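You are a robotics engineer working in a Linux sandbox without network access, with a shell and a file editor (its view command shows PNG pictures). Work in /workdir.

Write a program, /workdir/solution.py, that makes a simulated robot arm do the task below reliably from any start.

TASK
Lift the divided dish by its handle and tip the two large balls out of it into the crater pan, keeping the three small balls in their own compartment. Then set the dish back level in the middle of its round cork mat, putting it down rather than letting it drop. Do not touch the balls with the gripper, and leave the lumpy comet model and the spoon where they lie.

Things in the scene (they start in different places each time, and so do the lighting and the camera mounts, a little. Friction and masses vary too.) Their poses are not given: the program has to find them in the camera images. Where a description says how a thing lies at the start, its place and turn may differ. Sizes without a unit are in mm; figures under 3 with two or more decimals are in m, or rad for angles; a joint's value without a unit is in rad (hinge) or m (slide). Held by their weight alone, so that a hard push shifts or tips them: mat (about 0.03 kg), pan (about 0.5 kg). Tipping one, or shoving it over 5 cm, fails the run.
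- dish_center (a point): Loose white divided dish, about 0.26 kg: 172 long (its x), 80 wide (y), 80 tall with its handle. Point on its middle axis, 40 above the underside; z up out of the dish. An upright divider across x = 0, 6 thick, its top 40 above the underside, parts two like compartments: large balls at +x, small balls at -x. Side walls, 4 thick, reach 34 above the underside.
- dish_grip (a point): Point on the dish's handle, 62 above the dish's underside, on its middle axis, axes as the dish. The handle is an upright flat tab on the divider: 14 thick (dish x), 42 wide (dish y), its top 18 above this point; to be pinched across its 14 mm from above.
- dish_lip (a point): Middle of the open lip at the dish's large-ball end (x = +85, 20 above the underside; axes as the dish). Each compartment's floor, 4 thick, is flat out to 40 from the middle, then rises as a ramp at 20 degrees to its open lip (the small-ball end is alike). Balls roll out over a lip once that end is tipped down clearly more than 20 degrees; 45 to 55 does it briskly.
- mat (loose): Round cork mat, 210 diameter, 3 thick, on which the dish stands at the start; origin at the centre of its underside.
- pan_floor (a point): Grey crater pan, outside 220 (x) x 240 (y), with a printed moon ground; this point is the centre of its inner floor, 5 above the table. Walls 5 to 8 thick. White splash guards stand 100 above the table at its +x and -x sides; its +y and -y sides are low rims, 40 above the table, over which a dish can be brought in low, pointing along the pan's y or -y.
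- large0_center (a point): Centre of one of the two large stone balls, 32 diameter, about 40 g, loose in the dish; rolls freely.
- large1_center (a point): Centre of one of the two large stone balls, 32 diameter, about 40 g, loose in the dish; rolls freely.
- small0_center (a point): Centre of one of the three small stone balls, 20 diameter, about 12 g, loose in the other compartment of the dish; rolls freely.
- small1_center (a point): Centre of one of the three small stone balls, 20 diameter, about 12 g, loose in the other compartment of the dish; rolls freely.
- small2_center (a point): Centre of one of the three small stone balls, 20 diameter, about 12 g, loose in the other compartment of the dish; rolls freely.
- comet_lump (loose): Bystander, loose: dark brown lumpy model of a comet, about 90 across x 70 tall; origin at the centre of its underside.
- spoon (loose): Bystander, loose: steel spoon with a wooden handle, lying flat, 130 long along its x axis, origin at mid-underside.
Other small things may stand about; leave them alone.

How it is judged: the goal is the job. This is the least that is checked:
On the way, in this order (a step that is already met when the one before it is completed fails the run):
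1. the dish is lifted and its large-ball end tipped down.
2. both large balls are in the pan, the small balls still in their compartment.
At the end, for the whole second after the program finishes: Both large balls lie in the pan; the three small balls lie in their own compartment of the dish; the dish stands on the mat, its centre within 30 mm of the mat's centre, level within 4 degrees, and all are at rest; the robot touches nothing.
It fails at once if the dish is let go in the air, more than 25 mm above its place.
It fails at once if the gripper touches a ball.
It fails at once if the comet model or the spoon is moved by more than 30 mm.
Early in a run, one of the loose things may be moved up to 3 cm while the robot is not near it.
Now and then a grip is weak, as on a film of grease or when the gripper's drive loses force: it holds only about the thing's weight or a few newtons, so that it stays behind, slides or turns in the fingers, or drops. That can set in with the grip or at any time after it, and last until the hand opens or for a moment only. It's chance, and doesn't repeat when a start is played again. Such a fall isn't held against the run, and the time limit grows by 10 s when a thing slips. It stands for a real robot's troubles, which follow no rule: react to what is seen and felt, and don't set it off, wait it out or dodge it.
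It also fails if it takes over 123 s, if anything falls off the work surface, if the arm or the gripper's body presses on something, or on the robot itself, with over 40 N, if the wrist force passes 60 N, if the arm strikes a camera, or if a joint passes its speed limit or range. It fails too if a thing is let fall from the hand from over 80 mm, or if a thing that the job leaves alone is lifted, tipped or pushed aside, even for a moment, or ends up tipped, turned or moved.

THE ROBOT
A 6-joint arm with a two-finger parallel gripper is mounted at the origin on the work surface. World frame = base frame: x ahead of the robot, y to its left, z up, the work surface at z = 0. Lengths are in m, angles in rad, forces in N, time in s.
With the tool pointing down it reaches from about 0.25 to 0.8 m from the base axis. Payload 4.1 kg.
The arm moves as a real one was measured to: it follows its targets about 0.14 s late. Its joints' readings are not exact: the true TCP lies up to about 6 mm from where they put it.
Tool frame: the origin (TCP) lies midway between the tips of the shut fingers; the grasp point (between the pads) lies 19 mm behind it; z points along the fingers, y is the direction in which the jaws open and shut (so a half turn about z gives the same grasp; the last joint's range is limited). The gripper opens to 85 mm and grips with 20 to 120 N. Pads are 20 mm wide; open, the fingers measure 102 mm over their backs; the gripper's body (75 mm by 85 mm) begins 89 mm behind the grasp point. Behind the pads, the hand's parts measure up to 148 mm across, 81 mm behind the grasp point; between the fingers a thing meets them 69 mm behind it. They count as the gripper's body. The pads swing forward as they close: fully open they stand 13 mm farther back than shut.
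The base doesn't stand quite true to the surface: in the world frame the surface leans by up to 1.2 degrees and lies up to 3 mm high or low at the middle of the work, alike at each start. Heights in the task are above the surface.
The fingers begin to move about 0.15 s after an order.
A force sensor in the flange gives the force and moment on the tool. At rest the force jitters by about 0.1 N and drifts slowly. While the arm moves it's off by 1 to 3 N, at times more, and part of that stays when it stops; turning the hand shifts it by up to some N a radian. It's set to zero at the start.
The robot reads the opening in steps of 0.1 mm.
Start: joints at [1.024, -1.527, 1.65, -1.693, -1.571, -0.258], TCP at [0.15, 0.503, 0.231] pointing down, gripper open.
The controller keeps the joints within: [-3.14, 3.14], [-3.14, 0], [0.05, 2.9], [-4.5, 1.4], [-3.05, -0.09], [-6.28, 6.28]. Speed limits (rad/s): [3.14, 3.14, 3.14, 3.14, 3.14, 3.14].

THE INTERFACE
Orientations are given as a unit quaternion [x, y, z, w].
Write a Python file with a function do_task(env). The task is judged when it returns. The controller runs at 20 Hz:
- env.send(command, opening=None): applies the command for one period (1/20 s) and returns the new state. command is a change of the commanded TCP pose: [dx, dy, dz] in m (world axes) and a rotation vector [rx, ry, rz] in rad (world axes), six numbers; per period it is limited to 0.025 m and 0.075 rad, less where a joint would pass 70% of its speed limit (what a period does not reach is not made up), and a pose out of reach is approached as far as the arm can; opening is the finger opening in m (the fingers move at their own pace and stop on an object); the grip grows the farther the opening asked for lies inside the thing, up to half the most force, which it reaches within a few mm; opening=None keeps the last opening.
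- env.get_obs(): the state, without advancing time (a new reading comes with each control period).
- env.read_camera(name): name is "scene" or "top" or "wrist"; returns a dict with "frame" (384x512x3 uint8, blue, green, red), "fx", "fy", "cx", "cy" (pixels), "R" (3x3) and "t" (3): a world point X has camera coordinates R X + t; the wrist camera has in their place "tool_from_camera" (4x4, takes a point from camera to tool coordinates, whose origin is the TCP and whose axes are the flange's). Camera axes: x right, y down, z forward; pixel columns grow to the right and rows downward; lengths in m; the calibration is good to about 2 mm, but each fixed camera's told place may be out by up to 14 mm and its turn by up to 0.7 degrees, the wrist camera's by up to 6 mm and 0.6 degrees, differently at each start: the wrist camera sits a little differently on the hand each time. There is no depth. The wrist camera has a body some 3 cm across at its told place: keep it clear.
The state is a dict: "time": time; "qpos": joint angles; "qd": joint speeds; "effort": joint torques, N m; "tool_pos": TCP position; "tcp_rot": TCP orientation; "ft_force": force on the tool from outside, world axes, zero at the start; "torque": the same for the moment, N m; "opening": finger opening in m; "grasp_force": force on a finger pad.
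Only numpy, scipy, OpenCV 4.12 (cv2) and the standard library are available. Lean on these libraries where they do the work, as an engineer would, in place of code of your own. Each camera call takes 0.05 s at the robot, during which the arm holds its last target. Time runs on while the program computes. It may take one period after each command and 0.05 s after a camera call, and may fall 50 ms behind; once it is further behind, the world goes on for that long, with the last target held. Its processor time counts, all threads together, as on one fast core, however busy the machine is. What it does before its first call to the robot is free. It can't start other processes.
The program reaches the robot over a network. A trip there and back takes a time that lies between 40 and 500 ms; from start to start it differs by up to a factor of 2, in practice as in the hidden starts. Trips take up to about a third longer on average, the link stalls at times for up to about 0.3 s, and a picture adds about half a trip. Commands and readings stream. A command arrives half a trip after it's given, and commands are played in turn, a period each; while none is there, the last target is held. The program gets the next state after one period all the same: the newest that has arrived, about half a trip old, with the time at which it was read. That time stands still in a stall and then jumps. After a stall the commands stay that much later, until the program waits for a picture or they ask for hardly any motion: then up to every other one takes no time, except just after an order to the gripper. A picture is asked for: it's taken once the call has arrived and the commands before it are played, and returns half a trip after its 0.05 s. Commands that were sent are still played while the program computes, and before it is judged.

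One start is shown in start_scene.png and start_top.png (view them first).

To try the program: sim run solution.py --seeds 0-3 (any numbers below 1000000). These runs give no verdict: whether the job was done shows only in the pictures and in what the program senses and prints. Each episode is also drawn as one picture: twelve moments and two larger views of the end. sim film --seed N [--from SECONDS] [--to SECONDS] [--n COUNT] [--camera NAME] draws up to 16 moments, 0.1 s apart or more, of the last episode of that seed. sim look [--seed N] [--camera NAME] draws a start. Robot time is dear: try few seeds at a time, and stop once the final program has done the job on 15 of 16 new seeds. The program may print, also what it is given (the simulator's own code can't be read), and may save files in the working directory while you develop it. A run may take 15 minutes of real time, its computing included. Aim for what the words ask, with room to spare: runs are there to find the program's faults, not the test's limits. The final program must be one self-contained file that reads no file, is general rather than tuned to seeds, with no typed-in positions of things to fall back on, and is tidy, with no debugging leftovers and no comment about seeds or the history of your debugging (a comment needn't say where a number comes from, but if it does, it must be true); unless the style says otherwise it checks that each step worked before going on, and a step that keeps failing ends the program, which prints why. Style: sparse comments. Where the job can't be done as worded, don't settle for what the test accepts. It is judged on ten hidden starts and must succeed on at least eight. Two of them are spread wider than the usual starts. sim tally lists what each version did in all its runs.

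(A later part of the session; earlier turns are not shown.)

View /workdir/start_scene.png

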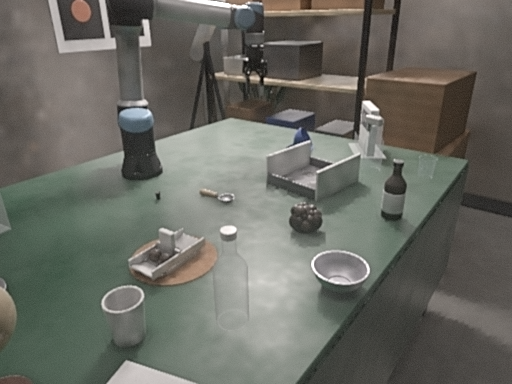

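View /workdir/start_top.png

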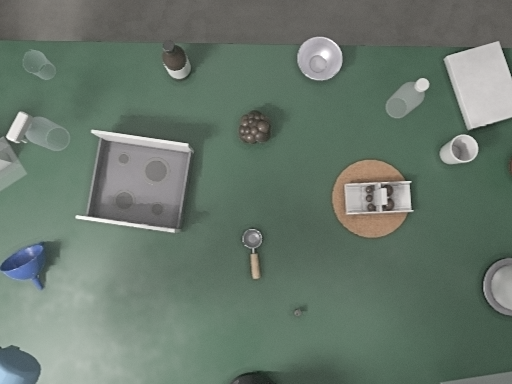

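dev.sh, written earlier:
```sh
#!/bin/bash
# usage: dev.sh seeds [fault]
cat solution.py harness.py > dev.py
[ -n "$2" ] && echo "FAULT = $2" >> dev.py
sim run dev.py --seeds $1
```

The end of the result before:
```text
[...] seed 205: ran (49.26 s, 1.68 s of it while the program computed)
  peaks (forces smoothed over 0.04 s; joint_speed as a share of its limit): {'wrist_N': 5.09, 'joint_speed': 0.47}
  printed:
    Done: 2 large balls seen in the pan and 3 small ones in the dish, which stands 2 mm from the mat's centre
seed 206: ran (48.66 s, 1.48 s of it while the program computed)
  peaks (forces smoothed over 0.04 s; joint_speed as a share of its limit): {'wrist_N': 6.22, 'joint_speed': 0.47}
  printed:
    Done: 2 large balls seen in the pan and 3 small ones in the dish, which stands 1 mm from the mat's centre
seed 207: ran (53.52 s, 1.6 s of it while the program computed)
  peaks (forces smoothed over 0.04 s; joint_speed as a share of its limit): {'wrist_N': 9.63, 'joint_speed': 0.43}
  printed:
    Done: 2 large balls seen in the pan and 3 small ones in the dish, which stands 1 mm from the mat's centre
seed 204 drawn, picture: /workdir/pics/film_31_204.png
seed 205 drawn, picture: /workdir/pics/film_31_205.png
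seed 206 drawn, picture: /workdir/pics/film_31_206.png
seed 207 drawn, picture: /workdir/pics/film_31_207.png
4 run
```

```bash
cd /workdir; sim run solution.py --seeds 208-211 | grep -v drawn; sim run solution.py --seeds 212-215 | grep -v drawn
```

```text
seed 208: ran (52.88 s, 1.49 s of it while the program computed)
  peaks (forces smoothed over 0.04 s; joint_speed as a share of its limit): {'wrist_N': 5.3, 'joint_speed': 0.44}
  printed:
    Done: 2 large balls seen in the pan and 3 small ones in the dish, which stands 1 mm from the mat's centre
seed 209: ran (47.83 s, 1.51 s of it while the program computed)
  peaks (forces smoothed over 0.04 s; joint_speed as a share of its limit): {'wrist_N': 7.66, 'joint_speed': 0.44}
  printed:
    Done: 2 large balls seen in the pan and 3 small ones in the dish, which stands 1 mm from the mat's centre
seed 210: ran (48.42 s, 1.48 s of it while the program computed)
  peaks (forces smoothed over 0.04 s; joint_speed as a share of its limit): {'wrist_N': 10.42, 'joint_speed': 0.42}
  printed:
    Done: 2 large balls seen in the pan and 3 small ones in the dish, which stands 1 mm from the mat's centre
seed 211: ran (49.66 s, 1.47 s of it while the program computed)
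  peaks (forces smoothed over 0.04 s; joint_speed as a share of its limit): {'wrist_N': 5.33, 'joint_speed': 0.42}
  printed:
    Done: 2 large balls seen in the pan and 3 small ones in the dish, which stands 1 mm from the mat's centre
4 run
seed 212: ran (48.65 s, 1.59 s of it while the program computed)
  peaks (forces smoothed over 0.04 s; joint_speed as a share of its limit): {'wrist_N': 4.91, 'joint_speed': 0.41}
  printed:
    Done: 2 large balls seen in the pan and 3 small ones in the dish, which stands 1 mm from the mat's centre
seed 213: ran (49.77 s, 1.57 s of it while the program computed)
  peaks (forces smoothed over 0.04 s; joint_speed as a share of its limit): {'wrist_N': 13.41, 'joint_speed': 0.44}
  printed:
    Done: 2 large balls seen in the pan and 3 small ones in the dish, which stands 1 mm from the mat's centre
seed 214: ran (50.38 s, 1.66 s of it while the program computed)
  peaks (forces smoothed over 0.04 s; joint_speed as a share of its limit): {'wrist_N': 5.09, 'joint_speed': 0.44}
  printed:
    Done: 2 large balls seen in the pan and 3 small ones in the dish, which stands 1 mm from the mat's centre
seed 215: ran (48.37 s, 1.43 s of it while the program computed)
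  peaks (forces smoothed over 0.04 s; joint_speed as a share of its limit): {'wrist_N': 4.98, 'joint_speed': 0.39}
  printed:
    Done: 2 large balls seen in the pan and 3 small ones in the dish, which stands 1 mm from the mat's centre
4 run
```

```bash
cd /workdir; python - <<'E'
import cv2,numpy as np,glob,subprocess
ends=[];mix=[]
for s in range(200,216):
    f=cv2.imread(glob.glob(f'pics/film_*_{s}.png')[0]); e=cv2.resize(f[675:,600:],(512,384),interpolation=cv2.INTER_AREA)
    p=subprocess.run(['sim','look','--seed',str(s),'--camera','top'],capture_output=True,text=True).stdout.split()[-1]
    a=cv2.imread(p); g=lambda x:cv2.cvtColor(x,cv2.COLOR_BGR2GRAY)
    mix.append(np.dstack([g(e),g(e),g(a)])); 
    e[250:,:178]=cv2.resize(f[675:,:600],(178,134),interpolation=cv2.INTER_AREA); cv2.putText(e,str(s),(440,20),0,.7,(0,255,255),2); ends.append(e)
for n,ims in(('m',ends),('m2',mix)): cv2.imwrite(n+'.png',np.vstack([np.hstack(ims[i:i+4]) for i in range(0,16,4)]))
E
sim tally
```

View /workdir/m.png

View /workdir/m2.png

```text
versions 1-4: 5 runs
version 5, dev.py: 4 runs, on seeds 1-4; peak wrist force 10 N, highest fall 56 mm, largest shift of a thing to be left alone 0 mm
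version 6, dev.py: 1 runs, on seeds 3; peak wrist force 6 N, highest fall 48 mm, largest shift of a thing to be left alone 12 mm
version 7, dev.py: 1 runs, on seeds 2; peak wrist force 9 N, highest fall 111 mm, largest shift of a thing to be left alone 0 mm
version 8, dev.py: 1 runs, on seeds 5; peak wrist force 8 N, highest fall 47 mm, largest shift of a thing to be left alone 0 mm
version 9, dev.py: 1 runs, on seeds 6; peak wrist force 5 N, highest fall 56 mm, largest shift of a thing to be left alone 0 mm
version 10, dev.py: 1 runs, on seeds 7; peak wrist force 9 N, highest fall 48 mm, largest shift of a thing to be left alone 0 mm
version 11, dev.py: 1 runs, on seeds 8; peak wrist force 6 N, highest fall 56 mm, largest shift of a thing to be left alone 0 mm
version 12, dev.py: 1 runs, on seeds 9; peak wrist force 7 N, highest fall 55 mm, largest shift of a thing to be left alone 0 mm
version 13, dev.py: 1 runs, on seeds 10; peak wrist force 6 N, highest fall 45 mm, largest shift of a thing to be left alone 0 mm
version 14, solution.py: 4 runs, on seeds 100-103; peak wrist force 8 N, highest fall 56 mm, largest shift of a thing to be left alone 0 mm
version 15, dev.py: 2 runs, on seeds 100,103; peak wrist force 7 N, highest fall 55 mm, largest shift of a thing to be left alone 0 mm
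version 16, solution.py as it stands: 16 runs, on seeds 200-215; peak wrist force 13 N, highest fall 57 mm, largest shift of a thing to be left alone 0 mm
```

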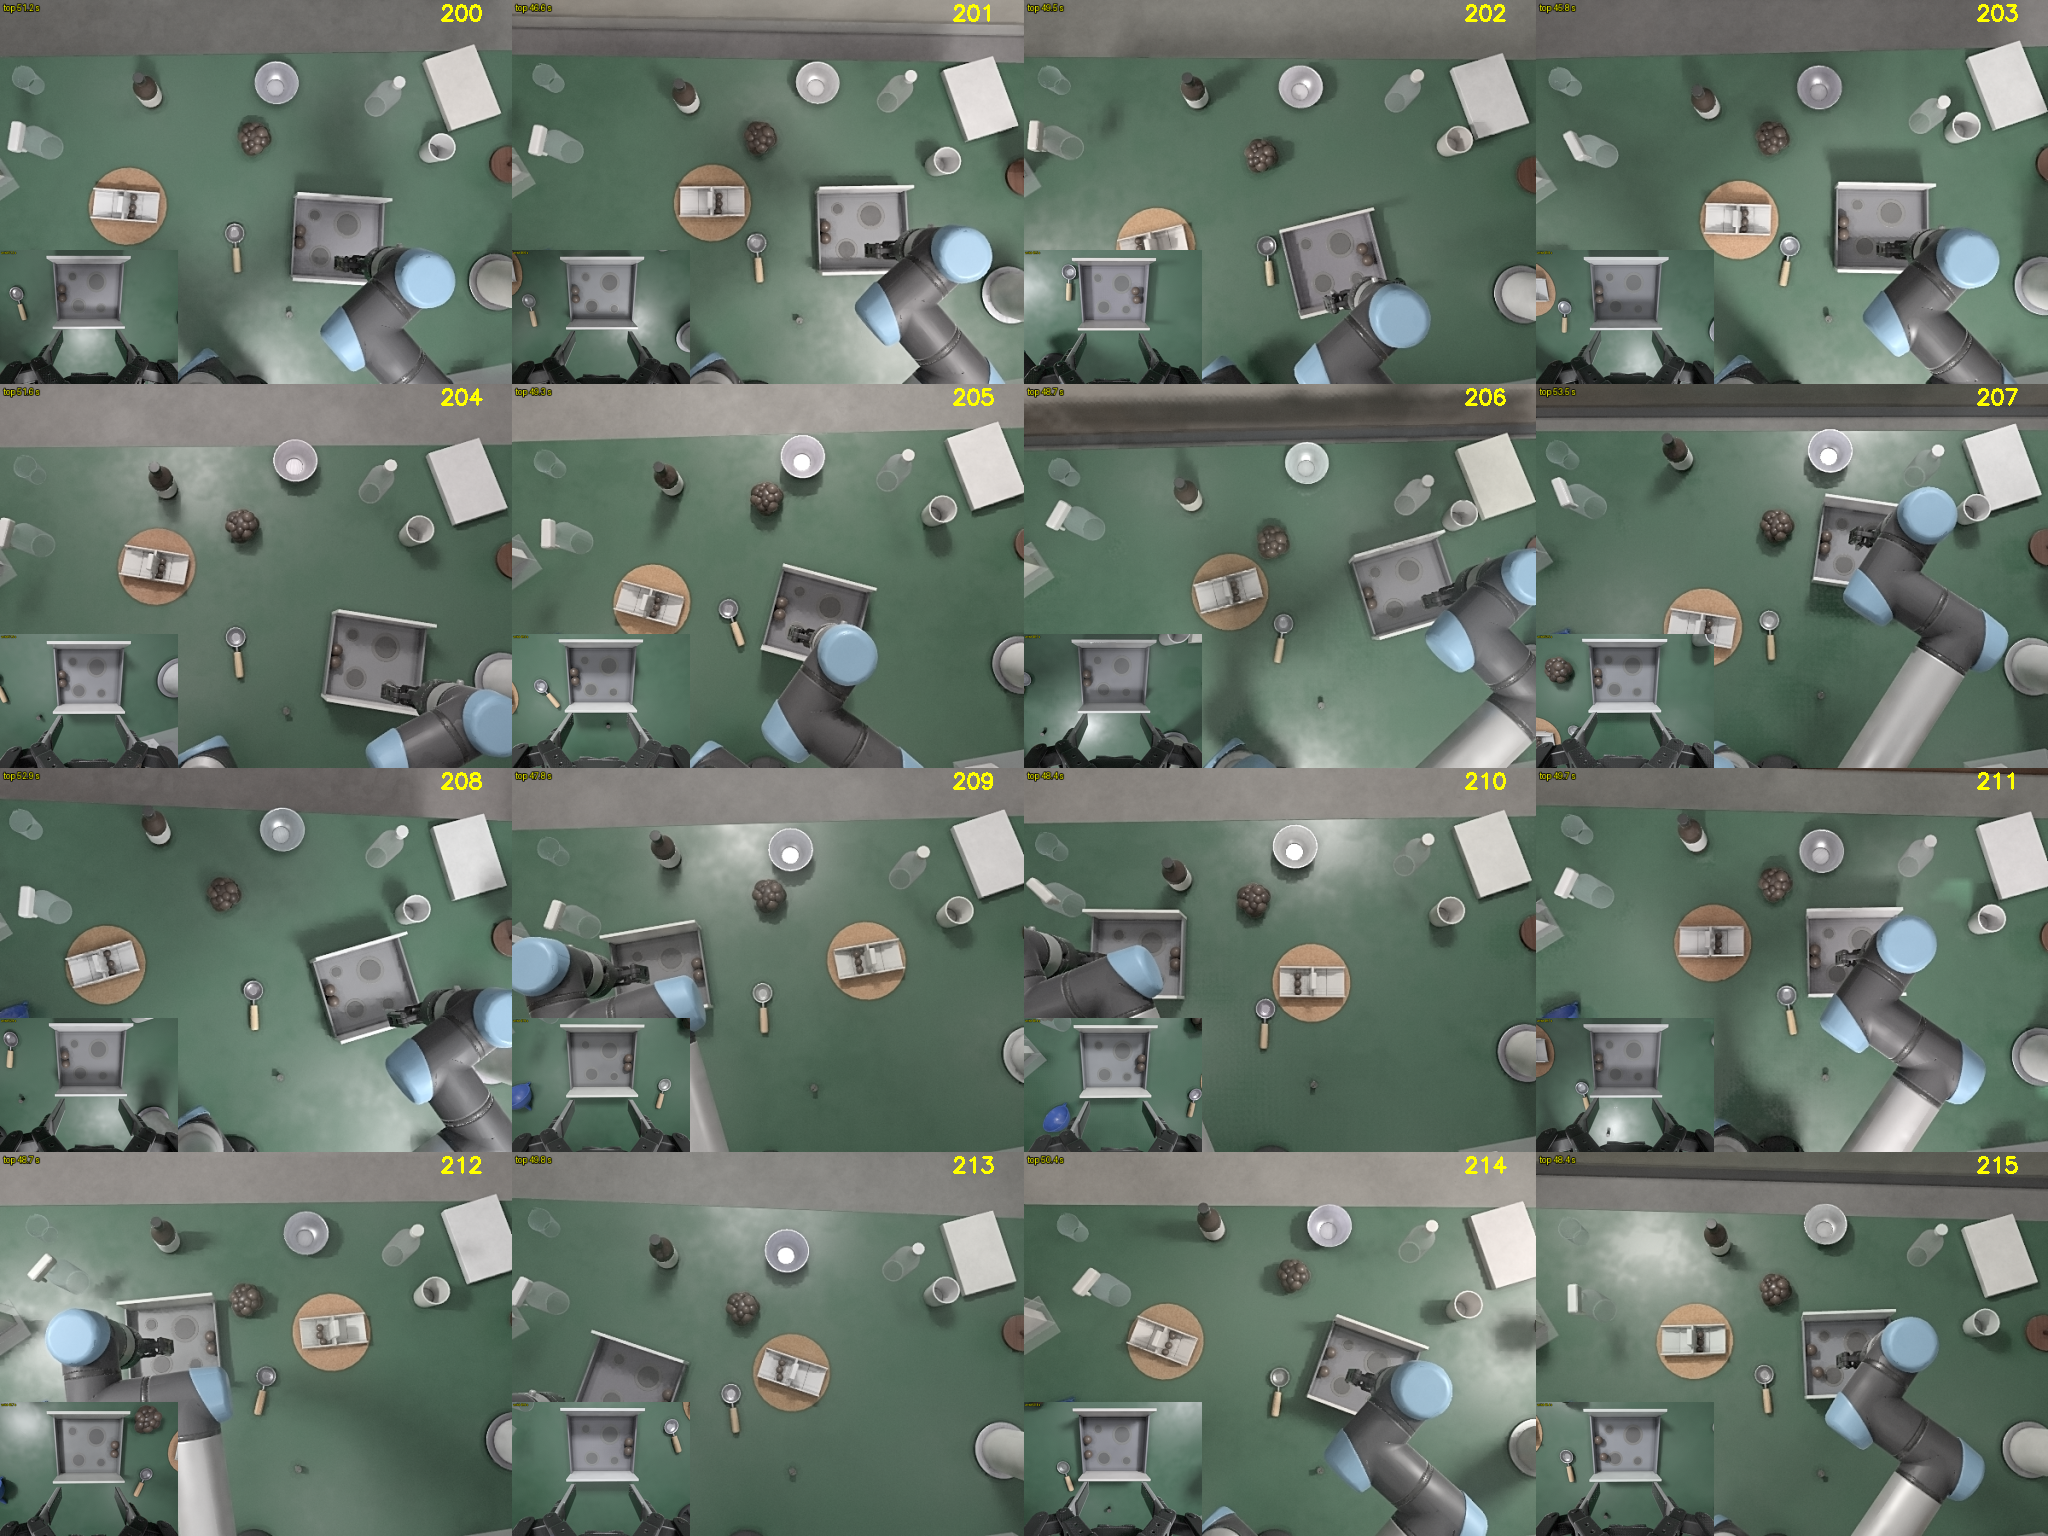

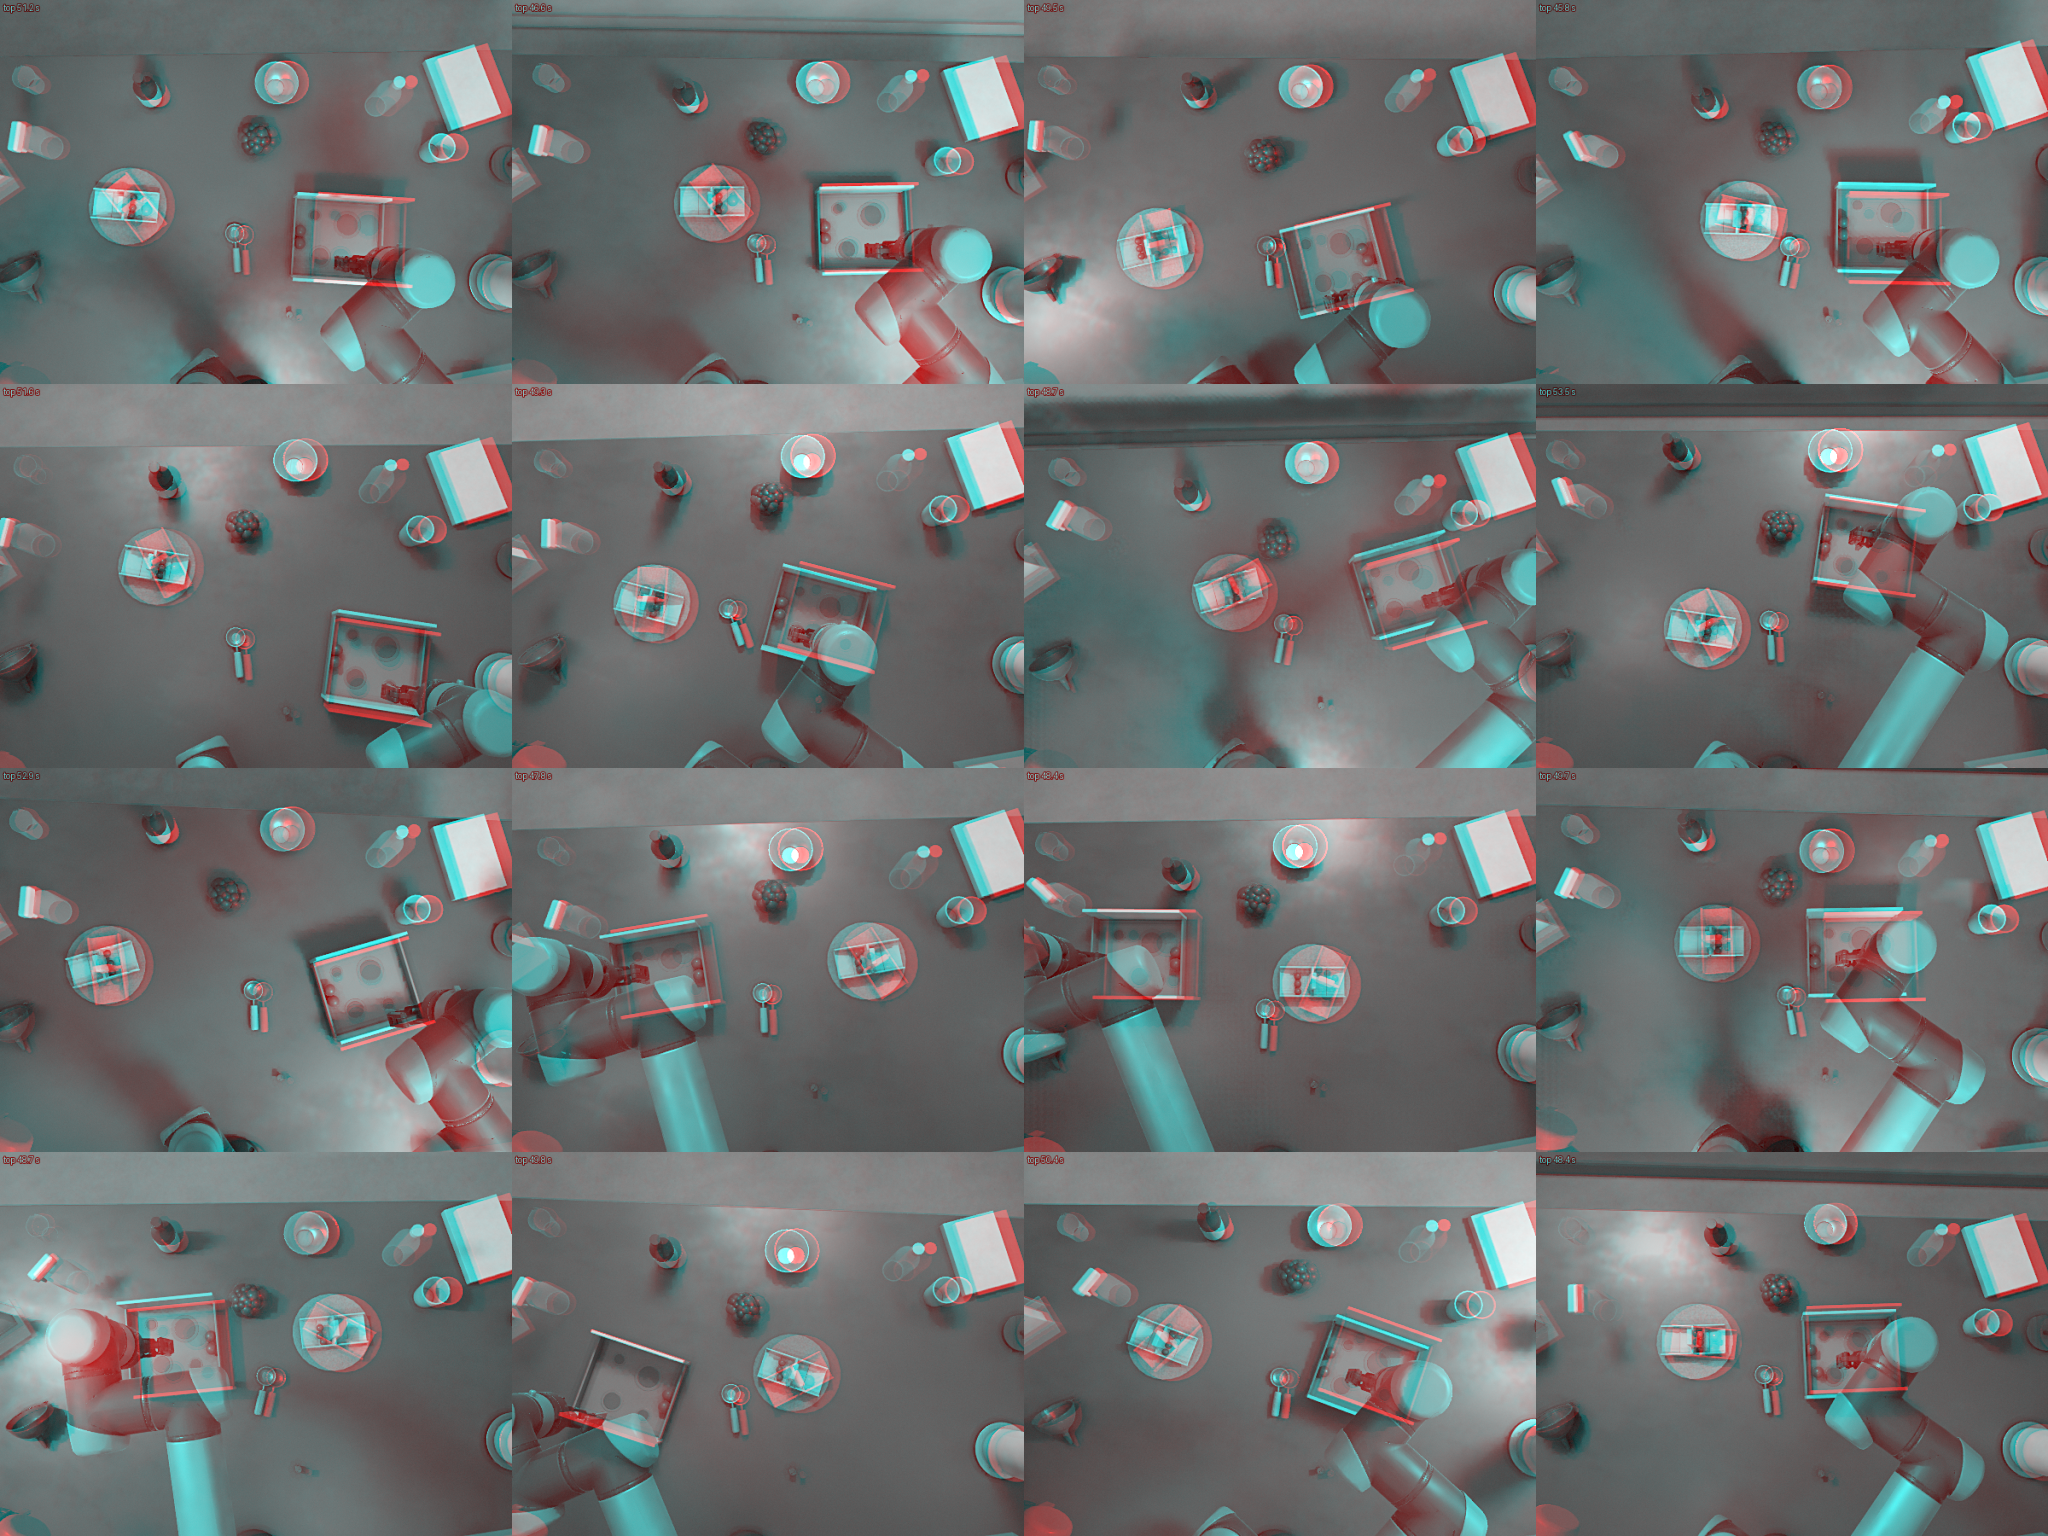

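```bash
cd /workdir; python - <<'E'
import cv2,numpy as np,subprocess
# track the pan's rim in the scene film: compare patches between moments
out=[]
for s in (204,212,214,203):
    p=subprocess.run(['sim','film','--seed',str(s),'--from','0','--to','45','--n','16','--camera','scene'],capture_output=True,text=True).stdout.split()[-1]
    f=cv2.imread(p); T=[f[r*225:(r+1)*225,c*300:(c+1)*300] for r in range(4) for c in range(4)]
    g=lambda x:cv2.cvtColor(x,cv2.COLOR_BGR2GRAY)
    mix=lambda a,b:cv2.resize(np.dstack([g(b),g(b),g(a)])[50:210,40:280],None,fx=2.5,fy=2.5,interpolation=cv2.INTER_CUBIC)
    out.append(np.hstack([mix(T[0],T[5]),mix(T[5],T[12])]))
cv2.imwrite('m.png',np.vstack(out))
E
```

View /workdir/m.png

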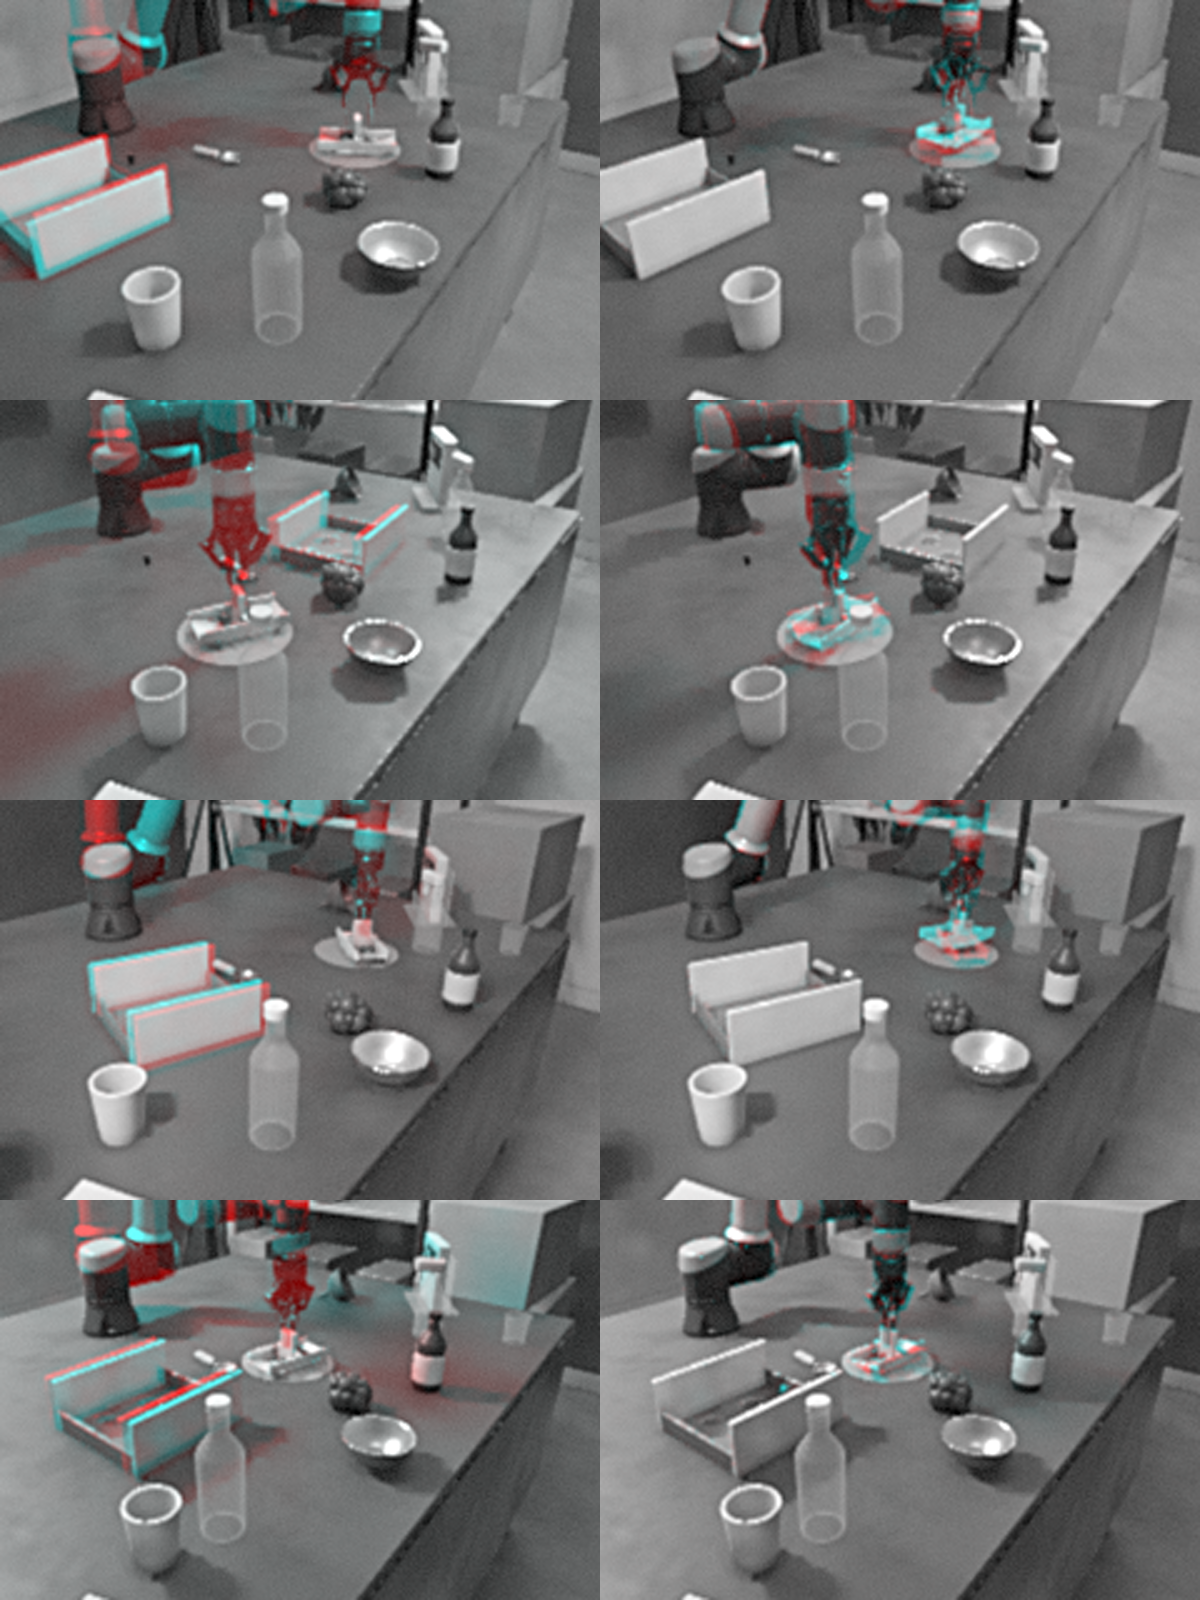

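```bash
cd /workdir; rm -rf t?.py vis.py probe.py gather.py dev.py dev.sh harness.py sheet.py m.png m2.png data __pycache__; python - <<'E'
import ast,re
s=open('solution.py').read(); t=ast.parse(s)
names=[n.name for n in ast.walk(t) if isinstance(n,(ast.FunctionDef,ast.ClassDef))]+re.findall(r'^([A-Z_]+) =',s,re.M)
print('unused:',[n for n in names if len(re.findall(r'\b'+n+r'\b',s))<2], 'lines',s.count('\n'), re.findall(r'seed|pickle|(?<![\w.])open\(["\']',s))
E
ls; sim tally | tail -1
```

```text
unused: ['do_task'] lines 740 []
pics
solution.py
start_scene.png
start_top.png
version 16, solution.py as it stands: 16 runs, on seeds 200-215; peak wrist force 13 N, highest fall 57 mm, largest shift of a thing to be left alone 0 mm
```

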